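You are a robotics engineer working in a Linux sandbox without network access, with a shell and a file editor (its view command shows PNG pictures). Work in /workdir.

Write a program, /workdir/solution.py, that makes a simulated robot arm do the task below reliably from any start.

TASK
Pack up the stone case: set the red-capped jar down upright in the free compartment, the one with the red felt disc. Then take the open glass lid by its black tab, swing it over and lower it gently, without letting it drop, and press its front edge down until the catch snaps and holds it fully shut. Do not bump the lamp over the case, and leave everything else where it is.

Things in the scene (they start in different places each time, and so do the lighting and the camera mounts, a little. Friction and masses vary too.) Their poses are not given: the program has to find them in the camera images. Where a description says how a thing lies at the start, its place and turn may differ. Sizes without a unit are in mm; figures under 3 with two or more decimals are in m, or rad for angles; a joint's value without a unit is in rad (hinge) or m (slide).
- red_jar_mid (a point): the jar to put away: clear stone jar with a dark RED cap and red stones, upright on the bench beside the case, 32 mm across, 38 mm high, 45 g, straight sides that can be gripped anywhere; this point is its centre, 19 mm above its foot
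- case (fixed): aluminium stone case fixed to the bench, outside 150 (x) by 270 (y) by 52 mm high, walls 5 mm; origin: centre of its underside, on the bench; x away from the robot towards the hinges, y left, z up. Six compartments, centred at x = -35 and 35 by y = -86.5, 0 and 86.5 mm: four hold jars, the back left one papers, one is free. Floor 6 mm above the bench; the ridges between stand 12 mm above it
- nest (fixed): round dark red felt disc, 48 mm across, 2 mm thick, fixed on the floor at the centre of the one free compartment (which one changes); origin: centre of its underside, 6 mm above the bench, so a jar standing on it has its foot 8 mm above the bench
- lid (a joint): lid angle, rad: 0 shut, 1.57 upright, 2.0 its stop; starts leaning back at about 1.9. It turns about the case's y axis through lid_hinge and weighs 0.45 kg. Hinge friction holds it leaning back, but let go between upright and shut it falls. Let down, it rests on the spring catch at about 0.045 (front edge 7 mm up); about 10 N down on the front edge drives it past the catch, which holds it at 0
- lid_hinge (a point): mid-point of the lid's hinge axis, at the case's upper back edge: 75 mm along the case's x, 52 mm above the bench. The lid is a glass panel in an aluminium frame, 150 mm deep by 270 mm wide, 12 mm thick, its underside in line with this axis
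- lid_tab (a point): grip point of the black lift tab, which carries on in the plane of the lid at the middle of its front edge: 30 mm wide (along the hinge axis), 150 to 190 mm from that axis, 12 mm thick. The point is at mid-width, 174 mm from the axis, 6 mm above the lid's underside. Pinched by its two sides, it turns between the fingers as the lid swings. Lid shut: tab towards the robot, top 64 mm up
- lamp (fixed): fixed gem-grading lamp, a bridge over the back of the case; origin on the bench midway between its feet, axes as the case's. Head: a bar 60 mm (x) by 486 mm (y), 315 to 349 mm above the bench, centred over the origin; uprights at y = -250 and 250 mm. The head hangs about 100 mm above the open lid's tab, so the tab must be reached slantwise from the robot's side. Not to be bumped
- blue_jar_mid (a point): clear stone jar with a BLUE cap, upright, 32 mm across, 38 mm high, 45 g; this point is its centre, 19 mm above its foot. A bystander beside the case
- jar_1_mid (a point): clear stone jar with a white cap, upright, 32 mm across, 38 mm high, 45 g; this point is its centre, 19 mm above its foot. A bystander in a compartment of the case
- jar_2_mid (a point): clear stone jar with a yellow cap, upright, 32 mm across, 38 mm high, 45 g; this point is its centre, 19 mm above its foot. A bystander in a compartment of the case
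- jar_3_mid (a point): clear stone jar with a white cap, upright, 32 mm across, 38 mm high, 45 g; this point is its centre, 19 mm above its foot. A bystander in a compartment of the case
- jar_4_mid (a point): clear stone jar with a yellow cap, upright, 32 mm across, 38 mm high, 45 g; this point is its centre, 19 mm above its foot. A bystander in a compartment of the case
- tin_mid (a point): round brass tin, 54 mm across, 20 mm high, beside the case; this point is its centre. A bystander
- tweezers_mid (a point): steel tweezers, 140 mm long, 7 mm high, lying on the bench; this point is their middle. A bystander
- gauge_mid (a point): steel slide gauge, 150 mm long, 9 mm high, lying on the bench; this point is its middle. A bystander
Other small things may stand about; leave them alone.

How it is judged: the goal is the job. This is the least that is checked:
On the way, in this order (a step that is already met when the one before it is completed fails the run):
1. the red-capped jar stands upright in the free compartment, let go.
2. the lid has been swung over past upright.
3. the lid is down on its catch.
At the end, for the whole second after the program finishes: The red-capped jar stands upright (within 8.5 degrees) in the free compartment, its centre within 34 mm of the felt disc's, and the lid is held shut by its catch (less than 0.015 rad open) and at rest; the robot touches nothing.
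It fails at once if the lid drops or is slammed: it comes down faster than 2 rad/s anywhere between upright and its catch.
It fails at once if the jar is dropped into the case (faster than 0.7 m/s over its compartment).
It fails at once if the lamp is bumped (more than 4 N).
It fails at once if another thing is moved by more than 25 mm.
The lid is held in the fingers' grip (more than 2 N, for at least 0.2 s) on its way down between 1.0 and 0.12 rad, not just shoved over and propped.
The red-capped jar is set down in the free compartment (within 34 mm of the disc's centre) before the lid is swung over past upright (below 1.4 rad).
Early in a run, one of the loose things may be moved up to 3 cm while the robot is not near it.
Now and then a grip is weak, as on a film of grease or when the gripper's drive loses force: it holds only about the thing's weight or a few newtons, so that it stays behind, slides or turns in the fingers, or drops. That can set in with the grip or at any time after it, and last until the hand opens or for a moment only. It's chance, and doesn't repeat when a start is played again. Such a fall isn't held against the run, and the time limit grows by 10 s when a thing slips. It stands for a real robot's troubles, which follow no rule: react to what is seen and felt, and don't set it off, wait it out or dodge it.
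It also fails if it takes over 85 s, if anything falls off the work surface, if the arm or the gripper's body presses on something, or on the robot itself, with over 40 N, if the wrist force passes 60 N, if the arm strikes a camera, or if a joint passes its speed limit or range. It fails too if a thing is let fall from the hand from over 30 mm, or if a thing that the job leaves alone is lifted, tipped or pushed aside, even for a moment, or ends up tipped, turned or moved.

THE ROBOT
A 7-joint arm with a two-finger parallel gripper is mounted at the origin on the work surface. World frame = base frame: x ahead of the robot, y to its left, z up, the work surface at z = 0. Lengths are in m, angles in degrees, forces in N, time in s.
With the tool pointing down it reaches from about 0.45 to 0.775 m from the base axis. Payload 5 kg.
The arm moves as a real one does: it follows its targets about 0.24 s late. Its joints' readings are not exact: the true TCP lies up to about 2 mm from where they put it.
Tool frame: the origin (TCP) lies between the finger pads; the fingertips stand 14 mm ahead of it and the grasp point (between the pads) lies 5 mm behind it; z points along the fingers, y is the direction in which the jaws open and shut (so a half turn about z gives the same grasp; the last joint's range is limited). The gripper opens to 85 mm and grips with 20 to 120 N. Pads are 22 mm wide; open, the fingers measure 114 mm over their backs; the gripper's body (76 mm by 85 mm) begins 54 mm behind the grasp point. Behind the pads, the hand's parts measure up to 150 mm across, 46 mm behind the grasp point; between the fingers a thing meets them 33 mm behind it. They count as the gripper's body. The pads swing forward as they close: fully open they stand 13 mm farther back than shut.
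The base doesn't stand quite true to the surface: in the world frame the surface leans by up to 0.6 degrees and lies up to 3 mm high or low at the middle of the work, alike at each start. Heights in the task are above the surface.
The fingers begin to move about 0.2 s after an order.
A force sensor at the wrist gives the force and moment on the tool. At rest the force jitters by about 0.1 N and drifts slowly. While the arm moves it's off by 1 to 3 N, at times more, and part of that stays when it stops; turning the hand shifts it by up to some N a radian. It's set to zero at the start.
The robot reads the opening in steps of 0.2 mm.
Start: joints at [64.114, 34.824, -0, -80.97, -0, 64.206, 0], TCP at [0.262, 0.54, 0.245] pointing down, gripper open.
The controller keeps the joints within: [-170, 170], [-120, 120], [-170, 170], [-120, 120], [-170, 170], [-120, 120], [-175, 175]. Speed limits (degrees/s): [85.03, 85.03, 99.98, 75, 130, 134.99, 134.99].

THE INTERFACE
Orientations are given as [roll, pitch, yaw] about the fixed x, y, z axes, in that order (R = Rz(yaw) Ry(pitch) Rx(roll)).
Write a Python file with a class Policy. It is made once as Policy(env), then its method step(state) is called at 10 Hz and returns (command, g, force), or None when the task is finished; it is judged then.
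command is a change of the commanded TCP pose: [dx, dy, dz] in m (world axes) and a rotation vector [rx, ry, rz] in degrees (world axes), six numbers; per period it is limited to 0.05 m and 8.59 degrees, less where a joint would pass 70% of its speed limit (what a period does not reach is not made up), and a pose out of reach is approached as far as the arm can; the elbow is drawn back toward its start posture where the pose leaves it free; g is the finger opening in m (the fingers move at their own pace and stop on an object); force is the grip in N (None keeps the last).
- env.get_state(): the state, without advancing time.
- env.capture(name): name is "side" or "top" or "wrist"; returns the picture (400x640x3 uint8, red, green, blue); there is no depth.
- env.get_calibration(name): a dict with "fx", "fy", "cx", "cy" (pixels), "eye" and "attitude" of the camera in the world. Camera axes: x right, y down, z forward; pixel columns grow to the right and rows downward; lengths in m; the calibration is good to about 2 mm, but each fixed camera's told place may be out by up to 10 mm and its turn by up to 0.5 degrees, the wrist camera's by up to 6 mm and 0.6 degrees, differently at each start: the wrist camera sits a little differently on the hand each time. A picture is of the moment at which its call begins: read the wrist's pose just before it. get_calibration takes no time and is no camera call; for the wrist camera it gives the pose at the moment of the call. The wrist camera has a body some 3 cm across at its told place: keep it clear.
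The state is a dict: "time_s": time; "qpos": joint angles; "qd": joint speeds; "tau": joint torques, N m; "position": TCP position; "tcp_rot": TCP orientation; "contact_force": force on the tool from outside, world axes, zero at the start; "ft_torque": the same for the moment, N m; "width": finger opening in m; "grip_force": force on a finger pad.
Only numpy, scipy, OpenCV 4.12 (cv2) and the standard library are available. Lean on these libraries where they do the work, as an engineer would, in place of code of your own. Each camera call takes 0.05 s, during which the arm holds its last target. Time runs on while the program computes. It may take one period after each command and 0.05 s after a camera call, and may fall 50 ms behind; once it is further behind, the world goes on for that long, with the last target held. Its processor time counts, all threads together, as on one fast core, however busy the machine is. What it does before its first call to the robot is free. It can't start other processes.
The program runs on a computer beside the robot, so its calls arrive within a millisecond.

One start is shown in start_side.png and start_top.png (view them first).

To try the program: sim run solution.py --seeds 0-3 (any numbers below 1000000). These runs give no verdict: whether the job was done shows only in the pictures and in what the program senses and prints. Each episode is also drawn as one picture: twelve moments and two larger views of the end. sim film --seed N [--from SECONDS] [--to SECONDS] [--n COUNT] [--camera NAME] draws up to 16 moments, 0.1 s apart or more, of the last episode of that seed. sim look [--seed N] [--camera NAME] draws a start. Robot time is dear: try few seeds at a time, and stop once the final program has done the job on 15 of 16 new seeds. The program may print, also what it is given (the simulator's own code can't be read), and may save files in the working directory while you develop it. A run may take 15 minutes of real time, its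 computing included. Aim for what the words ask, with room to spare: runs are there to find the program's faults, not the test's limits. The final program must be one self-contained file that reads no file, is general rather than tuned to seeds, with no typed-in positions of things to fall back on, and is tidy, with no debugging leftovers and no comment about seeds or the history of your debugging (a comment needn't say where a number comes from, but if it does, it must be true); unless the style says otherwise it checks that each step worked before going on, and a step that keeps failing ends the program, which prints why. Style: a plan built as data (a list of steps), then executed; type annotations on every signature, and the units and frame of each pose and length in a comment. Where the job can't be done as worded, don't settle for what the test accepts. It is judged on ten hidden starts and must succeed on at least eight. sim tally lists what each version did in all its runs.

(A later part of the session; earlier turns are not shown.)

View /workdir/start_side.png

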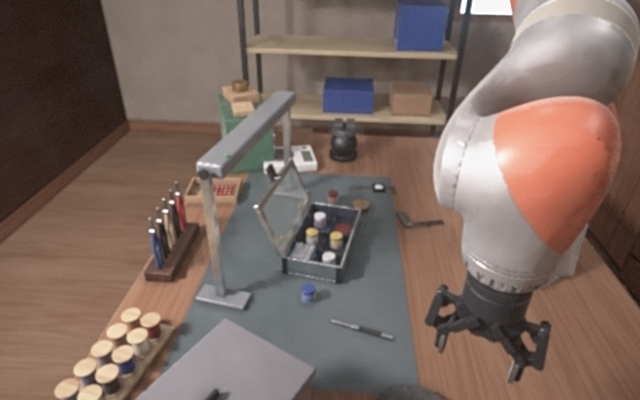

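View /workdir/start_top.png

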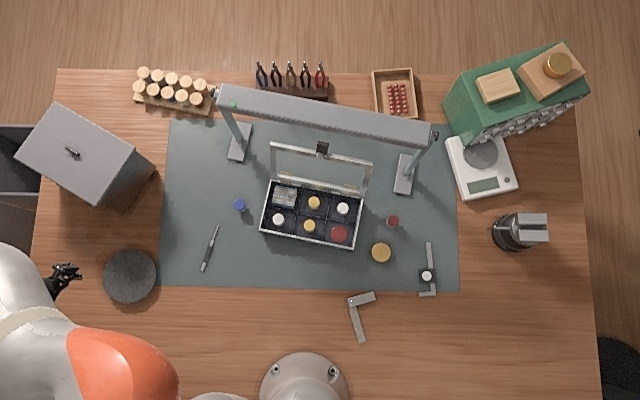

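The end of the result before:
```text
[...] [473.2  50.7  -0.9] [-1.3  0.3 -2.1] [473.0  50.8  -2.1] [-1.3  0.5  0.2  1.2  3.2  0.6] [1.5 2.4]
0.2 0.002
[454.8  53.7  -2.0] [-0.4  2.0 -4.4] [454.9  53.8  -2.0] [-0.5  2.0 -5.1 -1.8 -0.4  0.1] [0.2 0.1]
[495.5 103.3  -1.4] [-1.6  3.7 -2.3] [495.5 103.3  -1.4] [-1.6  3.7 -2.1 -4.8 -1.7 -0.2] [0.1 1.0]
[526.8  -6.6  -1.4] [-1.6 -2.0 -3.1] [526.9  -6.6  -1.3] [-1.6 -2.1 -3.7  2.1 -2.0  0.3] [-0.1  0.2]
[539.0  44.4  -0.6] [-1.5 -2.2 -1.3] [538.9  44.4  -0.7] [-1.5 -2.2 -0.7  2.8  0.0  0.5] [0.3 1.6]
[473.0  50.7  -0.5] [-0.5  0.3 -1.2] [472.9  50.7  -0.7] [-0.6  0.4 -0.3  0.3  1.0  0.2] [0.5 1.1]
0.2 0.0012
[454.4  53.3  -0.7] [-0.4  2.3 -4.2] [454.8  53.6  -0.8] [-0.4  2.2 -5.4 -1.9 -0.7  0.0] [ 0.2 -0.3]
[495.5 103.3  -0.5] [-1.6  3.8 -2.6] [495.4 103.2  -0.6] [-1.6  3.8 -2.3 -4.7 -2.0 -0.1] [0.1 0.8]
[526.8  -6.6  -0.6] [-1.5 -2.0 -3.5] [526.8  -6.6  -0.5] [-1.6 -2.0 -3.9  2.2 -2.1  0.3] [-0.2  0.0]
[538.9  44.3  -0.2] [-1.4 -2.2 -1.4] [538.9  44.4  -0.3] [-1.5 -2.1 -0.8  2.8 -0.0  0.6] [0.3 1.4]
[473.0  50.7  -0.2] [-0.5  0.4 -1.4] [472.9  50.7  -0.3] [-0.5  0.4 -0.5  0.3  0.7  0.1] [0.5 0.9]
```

```bash
cd /workdir; cp solution.py v2.py; python3 - <<'E'
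s=open('solution.py').read()
def rep(a,b,new):
    global s
    i=s.index(a);j=s.index(b,i) if b else len(s);s=s[:i]+new+s[j:]
def sub(a,b):
    global s
    assert a in s,a
    s=s.replace(a,b)
rep("# Lid (m, lid","class StepFailed",'''# Lid (m, lid frame).
LID_DEPTH, LID_THICKNESS, TAB_WIDTH = 0.150, 0.012, 0.030
TAB_BOX = ((LID_DEPTH, 0.190), (-TAB_WIDTH / 2, TAB_WIDTH / 2), (0.0, LID_THICKNESS))
TAB_GRIP = np.array([0.175, 0.0, 0.006])
PRESS_POINT = np.array([0.148, 0.0, LID_THICKNESS])
CATCH_ANGLE = 0.045                       # rad, resting on the catch
LEANING_ANGLE = 1.85                      # rad, far enough back for the hinge's friction to hold it

# Robot (m).
PERIOD = 0.1                              # s
SHOULDER_Z = 0.36                         # world
WRIST_TO_TCP = 0.2855                     # along the tool's z
EASY_REACH, TIGHT_REACH = 0.428, 0.414    # least shoulder-to-wrist spans; the elbow's limit is at 0.410
FINGERTIP = 0.014                         # ahead of the TCP
CAMERA_RADIUS = 0.015
KNUCKLES = np.array([[x, y, -0.05] for x in (-0.02, 0.02) for y in (-0.075, 0.075)])   # tool frame
WIDE_OPEN = 0.085

# How things are held (m, N).
JAR_GRIP_Z = 0.026                        # TCP over the jar's foot
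JAR_OPENING, JAR_RELEASE, JAR_FORCE = 0.056, 0.044, 25.0
CARRY_Z = RIM_Z + 0.012                   # jar's foot over the bench while it is carried
SLIDE_LIMIT = 0.004                       # a slide in the fingers that calls for action
TAB_DEPTH = 0.003                         # the tab's grip point behind the TCP
TAB_OPENING, TAB_FORCE = 0.056, 20.0
LAMP_CLEARANCE = 0.030                    # wanted between the wrist camera and the lamp


''')
rep("def within_reach","def lid_to_case",'''def within_reach(tool: Pose, span: float = EASY_REACH) -> bool:
    """Whether the wrist stays `span` (m) from the shoulder, here and straight up from here."""
    x, y, z = tool.to_world([0.0, 0.0, -WRIST_TO_TCP])
    return bool(np.linalg.norm([x, y, max(z - SHOULDER_Z, 0.0)]) >= span)


def reachable_slant(case: Pose, tcp: Any, yaw: float, slant: float, span: float = EASY_REACH) -> float:
    """The wanted slant (rad), lessened until the TCP (m, case frame) is within reach."""
    while slant > -0.6 and not within_reach(hand_pose(case, tcp, yaw, slant), span):
        slant -= 0.002
    return slant


def eased(count: int) -> Array:
    """`count` fractions that rise smoothly from just over 0 to 1."""
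    u = np.linspace(0.0, 1.0, count + 1)[1:]
    return u * u * (3.0 - 2.0 * u)


''')
sub('''        scale = 200.0 * reach       # pixels; larger misfits count less and less
        fit = least_squares(lambda z: np.r_[tempered(misfit(expected + z * spread, edges) / scale), z],''','''        scale = 200.0 * reach       # pixels; larger misfits count less and less
        fit = least_squares(lambda z: np.r_[tempered(misfit(expected + z * spread, edges) / scale), z],''')
sub('''        return np.sign(errors) * np.sqrt(np.log1p(errors ** 2))''','''        # The samples of one view share its pose error, so each counts for little.
        return 0.3 * np.sign(errors) * np.sqrt(np.log1p(errors ** 2))''')
sub("0.02, 0.02, 0.003, 0.007","0.02, 0.02, 0.002, 0.007")
sub("max(scores) > 0.33","max(scores) > 0.38")
rep("def find_red_cap","def cap_drop",'''def find_red_cap(view: View, case: Pose, around: Array, half: tuple[float, float],
                 ignore: Callable[[Array], Array]) -> Optional[Array]:
    """Foot (m, case frame) of the red jar, if it stands upright near the foot position `around`.

    `half` is half the size (m) of the area searched. `ignore` tells which points (m, case frame)
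    at the cap's height may look red without being the cap.
    """
    cell, margin = 0.001, 26
    xs, ys = (around[i] + np.arange(-half[i] - margin * cell, half[i] + margin * cell, cell) for i in (0, 1))
    grid = plane_grid(xs, ys, around[2] + JAR_HEIGHT)
    red = np.clip(redness(view.colours(case.to_world(grid))), 0.0, 1.0)
    telling = (~ignore(grid)).astype(np.float32)
    span = np.arange(-margin, margin + 1) * cell
    radius = np.linalg.norm(plane_grid(span, span, 0.0), axis=2)
    cap, ring = radius < JAR_RADIUS, (radius >= JAR_RADIUS) & (radius < margin * cell)

    def mean_over(shape: Array, weight: Array) -> Array:
        kernel = (shape / shape.sum()).astype(np.float32)
        return cv2.filter2D(red * weight, -1, kernel) / np.maximum(cv2.filter2D(weight, -1, kernel), 0.2)

    score = np.minimum(mean_over(cap, np.ones_like(red)), mean_over(cap, telling)) - mean_over(ring, telling)
    _, best, _, (column, row) = cv2.minMaxLoc(score[margin:-margin, margin:-margin])
    # Only an upright jar shows a disc that is red all over.
    disc = red[row:row + len(span), column:column + len(span)][radius < JAR_RADIUS - 0.003]
    print("cap", round(best, 2), np.quantile(disc, [0.1, 0.9]))  # DEBUG
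    if best < 0.1 or np.quantile(disc, 0.1) < 0.4 * np.quantile(disc, 0.9):
        return None
    return np.array([xs[row + margin], ys[column + margin], around[2]])


def over_case(points: Array) -> Array:
    """Which points (m, case frame) lie over the case's footprint."""
    return (np.abs(points[..., :2]) < CASE_HALF).all(axis=-1)


''')
sub('''def choose_jar_yaw(view: View, case: Pose, jar: Array, slant: float) -> float:
    """The hand's yaw (rad, case frame) that keeps the fingers clear of the jar's neighbours."""''','''def choose_jar_yaw(view: View, case: Pose, jar: Array, slant: float, camera: Array) -> float:
    """The hand's yaw (rad) that keeps it clear of the case, the lid and the jar's neighbours.

    `jar` is the jar's foot (m, case frame) and `camera` the wrist camera's place (m, tool frame).
    """''')
sub("grid[odd | (np.abs(grid[..., :2]) < CASE_HALF).all(axis=2)]","grid[odd | over_case(grid)]")
rep("        return gap - 0.004","    return float(max(np.radians",'''        tool = hand_pose(case, jar + [0.0, 0.0, JAR_GRIP_Z], yaw, slant)
        x, y, z = (case.to_local(tool.to_world(np.vstack([KNUCKLES, camera]))) - HINGE).T
        near_lid = ((x + z / np.tan(LEANING_ANGLE) > -0.025) & (np.abs(y) < CASE_HALF[1] + 0.025)).any()
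        return gap - 0.004 * abs(yaw) - 0.01 * near_lid - (not within_reach(tool))

''')
sub('''        self.grip = JAR_FORCE           # N
''','''        self.grip = JAR_FORCE           # N
        self.camera = self.pose.to_local(env.get_calibration("wrist")["eye"])   # m, tool frame
''')
sub('''    def look(self, name''','''    def grip_is_weak(self) -> bool:
        return self.state["grip_force"] < 0.5 * self.grip

    def look(self, name''')
rep("    def glide","    def shifted",'''    def glide(self, goal: Pose, speed: float, turn_rate: float = 0.7,
              until: Optional[Callable[[], bool]] = None) -> Motion:
        """Run the target smoothly to `goal` (world), at peak speeds in m/s and rad/s.

        Returns False if `until` cut the motion short. An unexpected force fails the step.
        """
        start = self.target
        force_limit = max(12.0, np.linalg.norm(self.force) + 8.0)
        turn = Rotation.from_matrix(goal.R @ start.R.T).as_rotvec()
        seconds = 1.5 * max(np.linalg.norm(goal.p - start.p) / speed, np.linalg.norm(turn) / turn_rate, 0.1)
        for s in eased(int(np.ceil(seconds / PERIOD))):
            yield self.command(Pose(start.p + s * (goal.p - start.p),
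                                    Rotation.from_rotvec(s * turn).as_matrix() @ start.R))
            if np.linalg.norm(self.force) > force_limit:
                yield self.command(self.pose)
                raise StepFailed("the hand met something on its way")
            if until and until():
                return False
        return True

    def move(self, goal: Pose, speed: float = 0.25, turn_rate: float = 0.7,
             until: Optional[Callable[[], bool]] = None) -> Motion:
        """Glide to `goal` (world) and stop there, making up what the controller left out."""
        for _ in range(3):
            if not (yield from self.glide(goal, speed, turn_rate, until)):
                return False
            yield from self.settle()
            turn = Rotation.from_matrix(goal.R @ self.pose.R.T).magnitude()
            if np.linalg.norm(goal.p - self.pose.p) < 0.0015 and turn < 0.006:
                return not (until and until())
            print("resync", (goal.p - self.pose.p) * 1e3, turn)  # DEBUG
            self.target = self.pose
        raise StepFailed("the arm cannot reach its pose")

''')
rep("    def feel_down","# ---------------------------------------------------------------- the job",'''    def feel_down(self, lowest: float, touch: float, speed: float) -> Motion:
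        """Lower the TCP at `speed` (m/s) until it meets `touch` (N) or reaches world z = `lowest` (m)."""
        rest = self.force[2]
        while self.force[2] - rest < touch and self.target.p[2] > lowest:
            yield self.command(self.shifted([0.0, 0.0, -speed * PERIOD]))
        print("feel", self.force[2] - rest, self.pose.p[2] - lowest)  # DEBUG
        yield self.command(Pose(np.r_[self.target.p[:2], self.pose.p[2] + 0.0003], self.target.R))


''')
rep("@dataclass(frozen=True)\nclass Step:",None,'''@dataclass(frozen=True)
class Step:
    """One entry of the plan. After a failure `recover` runs and the plan resumes at `retry_from`."""
    name: str
    action: Callable[[], Motion]
    recover: Callable[[], Motion]
    retry_from: str
    needed: Callable[[], bool] = lambda: True


@dataclass
class Scene:
    """What is known of the things on the bench."""
    case: Pose                  # world
    lamp_front: float           # x, m, case frame
    jar: Array                  # where the red jar's foot was last, m, case frame
    felt: Array                 # top of the felt disc, m, case frame
    mount: Array = field(default_factory=lambda: np.zeros(6))   # the wrist camera's, see View
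    views: list[View] = field(default_factory=list)             # wrist pictures of the rim
    jar_stowed: bool = False
    lid_touched: bool = False
    lid_down: bool = False


@dataclass
class JarHold:
    """How the hand takes the jar."""
    yaw: float                  # rad, case frame, at the pick
    slant: float                # rad, the same from pick to place so that the jar stays upright
    seat: float = 0.0           # m, cap_drop() right after gripping
    slide: float = 0.0          # m, how far the jar has sunk in the fingers since


@dataclass
class TabHold:
    """How the hand takes the tab."""
    start: float                # rad, the lid's angle when gripped
    slant: float                # rad, the hand's slant then
    angle: float                # rad, the lid angle now commanded
    give: Array = field(default_factory=lambda: np.zeros(3))    # m, lid frame, yielded to forces
    rest: Array = field(default_factory=lambda: np.zeros(3))    # N, world, wrist force before gripping


class Policy:
    """Builds the plan and carries it out, one command per call of step()."""

    TRIES = 4

    def __init__(self, env: Any) -> None:
        self.arm = Arm(env)
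        self.scene: Scene
        self.jar_hold: JarHold
        self.tab_hold: TabHold

        def jar_is_out() -> bool:
            return not self.scene.jar_stowed

        def lid_is_up() -> bool:
            return not self.scene.lid_down

        self.plan = [
            Step("overview", self.overview, self.pause, "overview"),
            Step("measure the case", self.measure_case, self.pause, "measure the case"),
            Step("find the jar", self.find_jar, self.stand_clear, "find the jar"),
            Step("grip the jar", self.grip_jar, self.stand_clear, "find the jar", jar_is_out),
            Step("lift the jar", self.lift_jar, self.stand_clear, "find the jar", jar_is_out),
            Step("set the jar down", self.stow_jar, self.stand_clear, "find the jar", jar_is_out),
            Step("check the jar", self.check_jar, self.stand_clear, "check the jar", jar_is_out),
            Step("find the tab", self.find_tab, self.pause, "find the tab", lid_is_up),
            Step("grip the tab", self.grip_tab, self.let_go_of_tab, "find the tab", lid_is_up),
            Step("lower the lid", self.lower_lid, self.let_go_of_tab, "find the tab", lid_is_up),
            Step("press the lid shut", self.press_lid, self.stand_clear, "press the lid shut"),
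            Step("stand clear", self.stand_clear, self.pause, "stand clear"),
        ]
        self.commands = self.execute()

    def step(self, state: dict[str, Any]) -> Optional[Command]:
        self.arm.state = state
        return next(self.commands, None)

    def execute(self) -> Motion:
        names = [step.name for step in self.plan]
        failures = dict.fromkeys(names, 0)
        index, recover = 0, None
        while index < len(self.plan):
            step = self.plan[index]
            try:
                if recover:
                    yield from recover()
                    recover = None
                if step.needed():
                    yield from step.action()
                    self.report(f"{step.name}: done")
                index += 1
            except StepFailed as reason:
                self.report(f"{step.name}: {reason}")
                failures[step.name] += 1
                if failures[step.name] == self.TRIES:
                    self.report(f"stopping, because '{step.name}' failed {self.TRIES} times")
                    return
                index, recover = names.index(step.retry_from), step.recover

    # Helpers

    def report(self, text: str) -> None:
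        print(f"{self.arm.state['time_s']:5.1f} s  {text}")

    def look(self) -> View:
        return self.arm.look("wrist", self.scene.mount)

    def hand(self, tcp: Any, yaw: float, slant: float, span: float = EASY_REACH) -> Pose:
        """Like hand_pose, with the slant lessened where the reach asks for it."""
        case = self.scene.case
        return hand_pose(case, tcp, yaw, reachable_slant(case, tcp, yaw, slant, span))

    def pause(self) -> Motion:
        yield from self.arm.wait(0.3)

    def stand_clear(self) -> Motion:
        """Let go of the jar if it is in the fingers, then rise well over the case's rim."""
        arm = self.arm
        if arm.opening == 0.0 and arm.state["width"] > JAR_RADIUS:
            yield from arm.feel_down(self.scene.case.p[2] + JAR_GRIP_Z - 0.003, 2.0, 0.004)
            yield from arm.set_fingers(JAR_RELEASE, JAR_FORCE)
        rise = self.scene.case.p[2] + 0.11 - arm.target.p[2]
        yield from arm.move(arm.shifted([0.0, 0.0, max(rise, 0.0)]), 0.15)

    # Looking

    def overview(self) -> Motion:
        yield from self.arm.wait(PERIOD)
        top = self.arm.look("top", np.zeros(6))
        case = find_case(top)
        jar = find_red_cap(top, case, np.zeros(3), (0.14, 0.30), over_case)
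        if jar is None:
            raise StepFailed("no red-capped jar stands beside the case")
        self.scene = Scene(case, find_lamp_front(top, case), jar, find_felt(top, case))
        print(self.scene.case.p, self.scene.lamp_front, jar, self.scene.felt)  # DEBUG

    def measure_case(self) -> Motion:
        """Picture the case from three sides, which also shows how the wrist camera sits."""
        scene = self.scene
        scene.views = []
        # TCP (m, case frame), yaw and slant (rad)
        for tcp, yaw, slant in [((-0.07, 0.03, 0.22), 0.75, 0.1), ((-0.06, 0.0, 0.21), 0.0, 0.2),
                                ((-0.07, -0.02, 0.22), -0.65, 0.1)]:
            yield from self.arm.move(self.hand(tcp, yaw, slant), 0.35, 0.9)
            scene.views.append(self.look())
        scene.case, scene.mount = fit_case(scene.views, scene.case, scene.mount, (0.022, 0.008, 0.003, 0.003))
        scene.felt = find_felt(scene.views[1].with_mount(scene.mount), scene.case)
        print(scene.case.p, Rotation.from_matrix(scene.case.R).as_euler("xyz", degrees=True), scene.mount * 1e3)  # DEBUG

    # The jar

    def find_jar(self) -> Motion:
        """Bring the wrist camera over the jar, wherever it now stands, and decide how to take it."""
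        arm, scene = self.arm, self.scene
        arm.opening = WIDE_OPEN
        if over_case(scene.jar) and (yield from self.see_jar_on_felt()):
            return
        for _ in range(3):
            yield from arm.move(self.hand(scene.jar + [-0.04, 0.0, 0.125], 0.0, 0.2))
            view, expected = self.look(), scene.jar
            jar = find_red_cap(view, scene.case, expected, (0.11, 0.18), over_case)
            if jar is None:
                raise StepFailed("the jar is not to be seen upright on the bench or on the felt")
            scene.jar = jar
            if np.linalg.norm(jar - expected) < 0.02:
                break
        # Over the back row the hand leans, to keep the wrist camera off the open lid.
        slant = reachable_slant(scene.case, scene.felt + [0.0, 0.0, JAR_GRIP_Z], 0.0,
                                0.28 if scene.felt[0] > 0 else 0.0)
        self.jar_hold = JarHold(choose_jar_yaw(view, scene.case, scene.jar, slant, arm.camera), slant)
        print("jar", scene.jar, self.jar_hold)  # DEBUG

    def holding_jar(self, place: Array, height: float, yaw: float) -> Pose:
        """World pose of the tool with the jar's foot `height` (m) over the bench at `place` (m, case frame)."""
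        tcp = [place[0], place[1], height + JAR_GRIP_Z + self.jar_hold.slide]
        return hand_pose(self.scene.case, tcp, yaw, self.jar_hold.slant)

    def cap_in_fingers(self) -> float:
        """How far (m) the cap is seen under where it belongs in the fingers."""
        tool = self.arm.pose
        top = tool.p + [0.0, 0.0, JAR_HEIGHT - JAR_GRIP_Z]
        return cap_drop(self.look(), top, np.cross([0.0, 0.0, -1.0], tool.R[:, 1]))

    def jar_has_slid(self) -> bool:
        """Watch the carried jar: note a new slide, and fail the step if the jar is gone."""
        hold = self.jar_hold
        if not self.arm.holds(2 * JAR_RADIUS):
            self.scene.jar = self.scene.case.to_local(self.arm.pose.p) * [1.0, 1.0, 0.0]
            raise StepFailed("the jar has slipped out of the fingers")
        slide = self.cap_in_fingers() - hold.seat
        if not hold.slide + SLIDE_LIMIT < slide < JAR_HEIGHT:
            return False
        hold.slide = min(slide, JAR_GRIP_Z)
        self.report(f"the jar has slid {1000 * slide:.0f} mm in the fingers")
        return True

    def carry_jar(self, place: Array, height: float, yaw: float, speed: float) -> Motion:
        """Move to holding_jar(place, height, yaw) at `speed` (m/s), rising by any slide on the way."""
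        arm, hold = self.arm, self.jar_hold
        while True:
            before = hold.slide
            if (yield from arm.move(self.holding_jar(place, height, yaw), speed, 1.0, self.jar_has_slid)):
                return
            yield from arm.glide(arm.shifted([0.0, 0.0, hold.slide - before]), 0.15)

    def set_jar_down(self, place: Array, yaw: float) -> Motion:
        """Lower the jar on to `place` (m, case frame), the last bit by feel, and let it go."""
        arm = self.arm
        yield from self.carry_jar(place, place[2] + 0.004, yaw, 0.12)
        lowest = self.holding_jar(place, place[2] - self.jar_hold.slide - 0.003, yaw).p[2]
        yield from arm.feel_down(lowest, 1.5, 0.003)
        yield from arm.set_fingers(JAR_RELEASE, JAR_FORCE)

    def grip_jar(self) -> Motion:
        arm, scene, hold = self.arm, self.scene, self.jar_hold
        arm.opening = JAR_OPENING
        yield from arm.move(self.holding_jar(scene.jar, 0.06, hold.yaw))
        seen = find_red_cap(self.look(), scene.case, scene.jar, (0.04, 0.04), over_case)
        print("hover", seen is not None and seen - scene.jar)  # DEBUG
        if seen is None or np.linalg.norm(seen - scene.jar) > 0.008:
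            raise StepFailed("the jar is no longer where it was")
        yield from arm.move(self.holding_jar(scene.jar, 0.0, hold.yaw), 0.1)
        yield from arm.set_fingers(0.0, JAR_FORCE)
        hold.seat = self.cap_in_fingers()
        if not arm.holds(2 * JAR_RADIUS) or abs(hold.seat) > 0.011:
            raise StepFailed("the jar is not squarely between the fingers")
        if arm.grip_is_weak():
            raise StepFailed("the grip is weak")

    def lift_jar(self) -> Motion:
        """Lift the jar; if the grip turns out poor, put it back to be gripped afresh."""
        scene, hold = self.scene, self.jar_hold
        yield from self.carry_jar(scene.jar, CARRY_Z, hold.yaw, 0.15)
        if hold.slide > 0.0 or self.arm.grip_is_weak():
            yield from self.set_jar_down(scene.jar, hold.yaw)
            raise StepFailed("the grip was poor, so the jar was put back")

    def stow_jar(self) -> Motion:
        scene = self.scene
        if scene.jar[0] > 0.045:    # m; from further back the straight way would graze the lid
            yield from self.carry_jar(np.array([0.02, scene.jar[1]]), CARRY_Z, 0.0, 0.25)
        yield from self.carry_jar(scene.felt, CARRY_Z, 0.0, 0.35)
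        yield from self.set_jar_down(scene.felt, 0.0)
        scene.jar = scene.felt * [1.0, 1.0, 0.0]
        yield from self.stand_clear()

    def see_jar_on_felt(self) -> Motion:
        """Look from aside, so that the cap stands out from the felt; return whether the jar is stowed."""
        scene = self.scene
        aside = -0.085 if scene.felt[1] > 0 else 0.085
        self.arm.opening = WIDE_OPEN
        yield from self.arm.move(self.hand(scene.felt + [-0.05, aside, 0.105], 0.0, 0.1))
        view = self.look()
        eye = scene.case.to_local(view.camera.to_world(view.mount[:3]))

        def before_felt(points: Array) -> Array:
            on_floor = eye + (points - eye) * (eye[2] - FELT_Z) / (eye[2] - points[..., 2:])
            return np.linalg.norm(on_floor - scene.felt, axis=-1) < FELT_RADIUS + 0.002

        jar = find_red_cap(view, scene.case, scene.felt, (0.022, 0.028), before_felt)
        print("stowed", jar is not None and jar - scene.felt)  # DEBUG
        scene.jar_stowed = jar is not None and bool(np.linalg.norm(jar - scene.felt) < 0.03)
        return scene.jar_stowed

    def check_jar(self) -> Motion:
        if not (yield from self.see_jar_on_felt()):
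            raise StepFailed("the jar is not to be seen upright on the felt")

    # The lid

    def lamp_gap(self, tool: Pose) -> float:
        """Gap (m) between the wrist camera's body and the lamp's head at a world pose of the tool."""
        x, _, z = self.scene.case.to_local(tool.to_world(self.arm.camera))
        return float(np.hypot(max(self.scene.lamp_front - x, 0.0), max(z - LAMP_TOP, 0.0))) - CAMERA_RADIUS

    def holding_tab(self, hold: TabHold, back: float = 0.0) -> Pose:
        """World pose of the tool on the tab, or `back` (m) short of it along the fingers.

        The hand straightens as the lid comes out from under the lamp.
        """
        slant = float(np.interp(hold.angle, [0.4, hold.start], [0.0, hold.slant]))
        tcp = lid_to_case(TAB_GRIP + hold.give, hold.angle)
        tcp += (TAB_DEPTH - back) * np.array([np.sin(slant), 0.0, -np.cos(slant)])
        return self.hand(tcp, 0.0, slant, EASY_REACH if hold.angle < 0.8 else
                         float(np.interp(hold.angle, [0.8, 1.4], [EASY_REACH, TIGHT_REACH])))

    def tab_force(self) -> Array:
        """Force of the tab on the hand (N, lid frame)."""
        hold = self.tab_hold
        axes = lid_to_case(np.eye(3), hold.angle) - HINGE
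        return axes @ ((self.arm.force - hold.rest) @ self.scene.case.R)

    def guide_tab(self, angle: float) -> Command:
        """Take the tab to the lid angle `angle` (rad), yielding to forces the hinge does not allow for."""
        hold = self.tab_hold
        force = self.tab_force()
        excess = (force - np.clip(force, -2.5, 2.5)) * [1.0, 1.0, 0.0]
        hold.give = np.clip(hold.give + 2e-5 * excess, -0.007, 0.007)
        hold.angle = angle
        return self.arm.command(self.holding_tab(hold))

    def swing_back(self, angle: float) -> Motion:
        """Go back along the lid's arc to `angle` (rad), unless the hand is still beyond it."""
        start = self.tab_hold.angle
        if start < angle:
            for s in eased(5 + int(35 * (angle - start))):
                yield self.guide_tab(start + s * (angle - start))
        yield from self.arm.settle()

    def let_go_of_tab(self) -> Motion:
        arm = self.arm
        yield from arm.set_fingers(TAB_OPENING, TAB_FORCE)
        yield from arm.move(self.holding_tab(self.tab_hold, 0.035), 0.12)

    def find_tab(self) -> Motion:
        """Measure the lid's angle, and choose the least slant that keeps the camera off the lamp."""
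        arm, scene = self.arm, self.scene
        arm.opening = WIDE_OPEN
        here = scene.case.to_local(arm.target.p)
        if here[2] < 0.2:
            yield from arm.glide(self.hand([min(here[0], 0.0), here[1] / 2, 0.24], 0.0, 0.25), 0.25)
        yield from arm.move(self.hand([0.05, 0.0, 0.265], 0.0, 0.6), 0.2, 0.5)
        view = self.look()
        scene.case, scene.mount = fit_case([*scene.views, view], scene.case, scene.mount, (0.003,))
        print(scene.case.p, Rotation.from_matrix(scene.case.R).as_euler("xyz", degrees=True), scene.mount * 1e3)  # DEBUG
        angle = find_lid_angle(view.with_mount(scene.mount), scene.case, np.arange(1.5, 2.04, 0.004))
        if angle is None and scene.lid_touched:
            self.report("the lid no longer stands open: it has fallen")
            scene.lid_down = True
            return
        if angle is None:
            raise StepFailed("the tab is not to be seen")
        for slant in np.arange(0.5, 1.0, 0.01):
            self.tab_hold = TabHold(angle, float(slant), angle)
            gap = self.lamp_gap(self.holding_tab(self.tab_hold))
            if gap > LAMP_CLEARANCE or not within_reach(self.holding_tab(self.tab_hold), TIGHT_REACH + 0.001):
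                break
        print("slant", np.degrees(slant), gap)  # DEBUG
        if gap < 0.004:
            raise StepFailed("the tab cannot be reached clear of the lamp")

    def grip_tab(self) -> Motion:
        """Close slowly on the tab's sides, letting the hand centre itself on it."""
        arm, hold = self.arm, self.tab_hold
        arm.opening, arm.grip = TAB_OPENING, TAB_FORCE
        yield from arm.move(self.holding_tab(hold, 0.035), 0.12, 0.3)
        yield from arm.move(self.holding_tab(hold), 0.06)
        hold.rest = arm.force
        for opening in [*np.linspace(TAB_WIDTH + 0.012, TAB_WIDTH - 0.004, 12), *[0.0] * 6]:
            arm.opening = float(opening)
            yield self.guide_tab(hold.start)
        if not arm.holds(TAB_WIDTH):
            raise StepFailed("the fingers missed the tab")
        if arm.grip_is_weak():
            raise StepFailed("the grip is weak")
        self.scene.lid_touched = True

    def lower_lid(self) -> Motion:
        """Swing the lid over and down, and let go only when it is felt to rest on the catch."""
        arm, hold = self.arm, self.tab_hold
        near = CATCH_ANGLE + 0.035      # rad; from here the lid is lowered by feel
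        swing = hold.start + (near - hold.start) * eased(70)
        creep = np.arange(near, -0.03, -0.002)
        drag: list[float] = []          # N, against the swing: friction in the hinge and the pads
        for angle in np.r_[swing, creep]:
            yield self.guide_tab(angle)
            if len(drag) % 8 == 7 and angle > .2: self.look()  # DEBUG
            if not arm.holds(TAB_WIDTH):
                if angle > 1.1:
                    # The lid may be leaning on the shut fingers, which stand 0.13 rad ahead of the grip.
                    yield from self.swing_back(LEANING_ANGLE - 0.13)
                raise StepFailed("the tab has slipped out of the fingers")
            if angle > 1.45 and arm.grip_is_weak():
                yield from self.swing_back(min(hold.start, LEANING_ANGLE))
                raise StepFailed("the grip has gone weak, so the lid was leant back")
            drag.append(self.tab_force()[2])
            if angle < 0.25 and drag[-1] > np.median(drag[-12:]) + (3.0 if angle < near else 4.0):
                break
        print("landed", angle, hold.give * 1e3, np.round(drag[-8:], 1))  # DEBUG
        yield from arm.wait(0.2)
        yield from self.let_go_of_tab()
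        self.scene.lid_down = True

    def press_lid(self) -> Motion:
        """Press the lid's front edge through the catch with shut fingers, then feel that it stays down."""
        arm, scene = self.arm, self.scene
        tcp = lid_to_case(PRESS_POINT, 0.0) + [0.0, 0.0, FINGERTIP]     # m, case frame, on the shut lid
        shut = scene.case.to_world(tcp)[2]                              # m, world z
        yield from arm.move(self.hand(tcp + [0.0, 0.0, 0.03], 0.0, 0.0))
        yield from arm.set_fingers(0.0, 40.0)
        yield from arm.move(arm.shifted([0.0, 0.0, -0.018]), 0.06)
        rest = arm.force[2]
        touch, peak, snapped, solid = None, 0.0, False, False
        while not solid and arm.target.p[2] > shut - 0.007:
            force = arm.force[2] - rest
            if touch is None and force > 2.0:
                touch = arm.pose.p[2]
            peak = max(peak, force)
            snapped = snapped or (peak > 5.0 and force < 2.0)
            solid = force > (4.0 if snapped else 22.0)
            # The arm is stiff, so it creeps wherever the lid may be about to meet the rim.
            yielding = touch is not None and force < peak - 1.0
            brisk = arm.target.p[2] > (touch - 0.0055 if yielding else shut + 0.005)
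            yield arm.command(arm.shifted([0.0, 0.0, 0.0 if solid else -0.0003 if brisk else -0.0001]))
        bottom = arm.pose.p[2]
        # Half-way up the catch's travel, a lid that is not held would push on the fingers.
        yield arm.command(arm.shifted([0.0, 0.0, bottom + 0.0035 - arm.target.p[2]]))
        yield from arm.wait(0.8)
        print("press", touch and touch - shut, bottom - shut, peak, snapped, arm.force[2] - rest)  # DEBUG
        if not solid or not (snapped or abs(bottom - shut) < 0.004):
            raise StepFailed("the lid did not come down on the rim")
        if arm.force[2] - rest > 2.0:
            raise StepFailed("the lid springs back: the catch does not hold")
''')
sub("FELT_Z = 0.008","FELT_Z, FELT_RADIUS = 0.008, 0.024")
sub('''            solid = force > (4.0 if snapped else 22.0)
''','''            solid = force > (4.0 if snapped else 22.0)
            if solid:
                break
''')
sub("while not solid and arm.target","while arm.target")
sub("0.0 if solid else -0.0003","-0.0003")
sub('''self.hand(tcp, 0.0, slant, EASY_REACH if hold.angle < 0.8 else
                         float(np.interp(hold.angle, [0.8, 1.4], [EASY_REACH, TIGHT_REACH])))''','''self.hand(tcp, 0.0, slant, float(np.interp(hold.angle, [0.8, 1.4], [EASY_REACH, TIGHT_REACH])))''')
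open('solution.py','w').write(s)
E
cat > t10.py <<'E'
from t7 import *
for f in sorted(glob.glob('d/r_*')):
    sh,log,(p,R,m,felt,jar)=pickle.load(open(f,'rb'));c0=S.find_case(V(sh[0]));c=S.Pose(p,R)
    print(S.find_red_cap(V(sh[0]),c0,np.zeros(3),(.14,.3),S.over_case),S.find_red_cap(V(sh[4],m),c,jar,(.11,.18),S.over_case))
E
python3 t10.py; python3 mkdev.py; sim run dev.py --seeds 6-9
```

```text
cap 0.24 [0.29019354 0.39172989]
cap 0.3 [0.33653846 0.35049018]
[ 0.03  -0.205  0.   ] [ 0.029 -0.207  0.   ]
cap 0.25 [0.29348372 0.38652483]
cap 0.35 [0.37928104 0.40666791]
[ 0.032 -0.224  0.   ] [ 0.033 -0.225  0.   ]
cap 0.27 [0.33514511 0.43429039]
cap 0.34 [0.37719297 0.39880952]
[ 0.041 -0.222  0.   ] [ 0.039 -0.22   0.   ]
cap 0.24 [0.30200811 0.39005235]
cap 0.34 [0.37028301 0.39336494]
[-0.011  0.226  0.   ] [-0.006  0.227  0.   ]
cap 0.24 [0.27514791 0.35920932]
cap 0.34 [0.36558768 0.38421053]
[-0.016  0.218  0.   ] [-0.011  0.221  0.   ]
seed 6: ran (59.59 s, 0.49 s of it while the program computed)
  peaks (forces smoothed over 0.04 s; joint_speed as a share of its limit): {'wrist_N': 16.69, 'joint_speed': 0.43}
  printed:
    cap 0.23 [0.267  0.3613]
    lamp 143.75485 9.532305
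    [ 0.53  -0.048  0.   ] 0.15300000000000002 [-0.029  0.225  0.   ] [0.035 0.    0.008]
      0.1 s  overview: done
    [ 0.5317 -0.043  -0.0004] [ 0.1015 -0.     -2.4184] [-2.1975 -0.7608  0.5723  0.0678 -0.1716  0.8989]
      8.8 s  measure the case: done
    cap 0.33 [0.3649 0.3778]
    jar [-0.025  0.226  0.   ] JarHold(yaw=0.0, slant=0.28, seat=0.0, slide=0.0)
     11.1 s  find the jar: done
    cap 0.33 [0.3634 0.3782]
    hover [-0.001  0.     0.   ]
     14.1 s  grip the jar: done
     15.6 s  lift the jar: done
    feel 5.010105327452557 0.002933656005105225
     24.5 s  set the jar down: done
    cap 0.28 [0.35   0.3763]
    stowed [0. 0. 0.]
     25.7 s  check the jar: done
    [ 0.5315 -0.043  -0.0009] [ 0.0923 -0.0416 -2.3878] [-2.2709 -0.5228  1.9799  0.9829 -0.0686  0.4745]
    lid score 0.527147381687904 1.9240000000000004 0.39537872114143924
    slant 43.54479242994258 0.03116757967378503
     28.4 s  find the tab: done
     34.7 s  grip the tab: done
    landed -6.938893903907228e-17 [ 5.9067 -0.2855  0.    ] [1.  1.  1.  1.3 1.  0.9 1.7 8.4]
     47.9 s  lower the lid: done
    press 0.005841770545410199 -0.0014188436179569247 15.866884839768721 True 0.18166751673774842
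     57.4 s  press the lid shut: done
     58.3 s  stand clear: done
    d/r_3160_12747.pkl
seed 7: ran (61.48 s, 0.43 s of it while the program computed)
  peaks (forces smoothed over 0.04 s; joint_speed as a share of its limit): {'wrist_N': 29.87, 'joint_speed': 0.49}
  printed:
    cap 0.26 [0.3194 0.4201]
    lamp 137.60512 10.002669
    [0.546 0.062 0.   ] 0.14500000000000002 [-0.055 -0.221  0.   ] [ 0.035  -0.0865  0.008 ]
      0.1 s  overview: done
    [ 0.5474  0.0657 -0.001 ] [-0.0285 -0.005  -5.7402] [ 0.2671 -0.6791 -1.3178  0.8341 -0.7891  0.0541]
      8.6 s  measure the case: done
    cap 0.34 [0.3687 0.3911]
    jar [-0.056 -0.221  0.   ] JarHold(yaw=0.5235987755982988, slant=0.28, seat=0.0, slide=0.0)
     10.7 s  find the jar: done
    cap 0.34 [0.3717 0.3904]
    hover [0. 0. 0.]
     14.5 s  grip the jar: done
     16.5 s  lift the jar: done
    resync [16.9684 20.9622  0.8011] 0.08422805473682157
    feel 7.719054084200332 0.0039524726369475
     26.3 s  set the jar down: done
    cap 0.2 [0.3378 0.3758]
    stowed [0.001 0.    0.   ]
     28.2 s  check the jar: done
    [ 0.5472  0.0657 -0.0016] [-0.0334 -0.039  -5.7309] [ 0.1711 -0.4283  0.2381  1.8208 -0.6567 -0.2728]
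    lid score 0.535905685818737 1.9400000000000004 0.40589382517705225
    slant 47.55549699585834 0.030037200855332347
     30.8 s  find the tab: done
     37.3 s  grip the tab: done
    landed 0.0019999999999999324 [ 6.1411 -0.7487  0.    ] [0.6 0.6 0.7 0.6 0.6 0.6 0.6 5.8]
     50.4 s  lower the lid: done
    press 0.007089278410653085 -8.922023830441883e-05 15.165083184648527 True -0.04558339286733232
     59.3 s  press the lid shut: done
     60.2 s  stand clear: done
    d/r_2744_12638.pkl
seed 8: ran (54.1 s, 0.35 s of it while the program computed)
  peaks (forces smoothed over 0.04 s; joint_speed as a share of its limit): {'wrist_N': 26.81, 'joint_speed': 0.46}
  printed:
    cap 0.24 [0.2654 0.363 ]
    lamp 42.003624 17.312618
    [ 0.476 -0.006  0.   ] 0.15100000000000002 [-0.064 -0.219  0.   ] [-0.035  0.     0.008]
      0.1 s  overview: done
    [ 0.4738  0.0002 -0.001 ] [ 0.0427 -0.0081 -8.7385] [ 0.5962 -0.1887 -2.4639  0.9885 -0.9149 -0.6879]
      7.0 s  measure the case: done
    cap 0.33 [0.3553 0.3772]
    jar [-0.062 -0.219  0.   ] JarHold(yaw=0.0, slant=0.0, seat=0.0, slide=0.0)
      9.2 s  find the jar: done
    cap 0.33 [0.3659 0.3834]
    hover [0.    0.001 0.   ]
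     12.3 s  grip the jar: done
     13.9 s  lift the jar: done
    feel 16.93942764487773 0.004232864693397412
     20.8 s  set the jar down: done
    cap 0.27 [0.3053 0.3254]
    stowed [-0.001  0.001  0.   ]
     21.9 s  check the jar: done
    [ 0.4738  0.0002 -0.0014] [ 0.0294 -0.0142 -8.7373] [ 0.5282 -0.2237 -1.6181  1.3284 -0.8255 -0.8064]
    lid score 0.6278316183186863 1.8760000000000003 0.34900146485477535
    slant 40.68000345428846 0.030695071876549976
     24.9 s  find the tab: done
     29.9 s  grip the tab: done
    landed -0.004000000000000073 [ 7.     -0.5132  0.    ] [ 2.9  3.   3.1  3.3  3.   2.7  5.1 12.4]
     43.2 s  lower the lid: done
    press 0.00615741319735677 -0.0005002512089296168 16.691534121581494 True -0.23356381382886762
     51.9 s  press the lid shut: done
     52.8 s  stand clear: done
    d/r_3125_12782.pkl
seed 9: ran (57.81 s, 0.26 s of it while the program computed)
  peaks (forces smoothed over 0.04 s; joint_speed as a share of its limit): {'wrist_N': 16.38, 'joint_speed': 0.49}
  printed:
    cap 0.25 [0.299  0.3931]
    lamp 188.6892 19.44186
    [ 0.568 -0.03   0.   ] 0.15200000000000002 [-0.058 -0.212  0.   ] [-0.035  -0.0865  0.008 ]
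      0.1 s  overview: done
    [ 0.5584 -0.0328 -0.0011] [ 0.0093 -0.0066  6.4526] [-2.4644  0.7647 -0.6255 -2.4026 -2.6961  0.518 ]
      9.4 s  measure the case: done
    cap 0.31 [0.3432 0.3622]
    jar [-0.058 -0.213  0.   ] JarHold(yaw=0.0, slant=0.0, seat=0.0, slide=0.0)
     11.7 s  find the jar: done
    cap 0.28 [0.2814 0.3431]
    hover [0.002 0.    0.   ]
     15.1 s  grip the jar: done
     16.6 s  lift the jar: done
    feel 11.281513522513956 0.003636995623126582
     23.0 s  set the jar down: done
    cap 0.27 [0.3599 0.3753]
    stowed [-0.001  0.     0.   ]
     24.3 s  check the jar: done
    [ 0.5582 -0.0328 -0.0014] [-0.0132 -0.018   6.4742] [-2.5145  0.8833  0.2976 -1.8972 -2.6645  0.3756]
    lid score 0.6906525020039036 1.8680000000000003 0.4687046586396386
    slant 39.534087864026816 0.030409342662838255
     26.8 s  find the tab: done
     33.1 s  grip the tab: done
    landed -0.006000000000000075 [ 6.0828 -0.4092  0.    ] [ 0.7  0.8  0.5  0.9  0.9  1.   3.4 10.4]
     46.5 s  lower the lid: done
    press 0.006443439134016057 -0.0007848137862556948 14.539562592294843 True -0.09617151682653113
     55.6 s  press the lid shut: done
     56.5 s  stand clear: done
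    d/r_2935_12855.pkl
seed 6 drawn, picture: /workdir/pics/film_15_6.png
seed 7 drawn, picture: /workdir/pics/film_15_7.png
seed 8 drawn, picture: /workdir/pics/film_15_8.png
seed 9 drawn, picture: /workdir/pics/film_15_9.png
4 run
```

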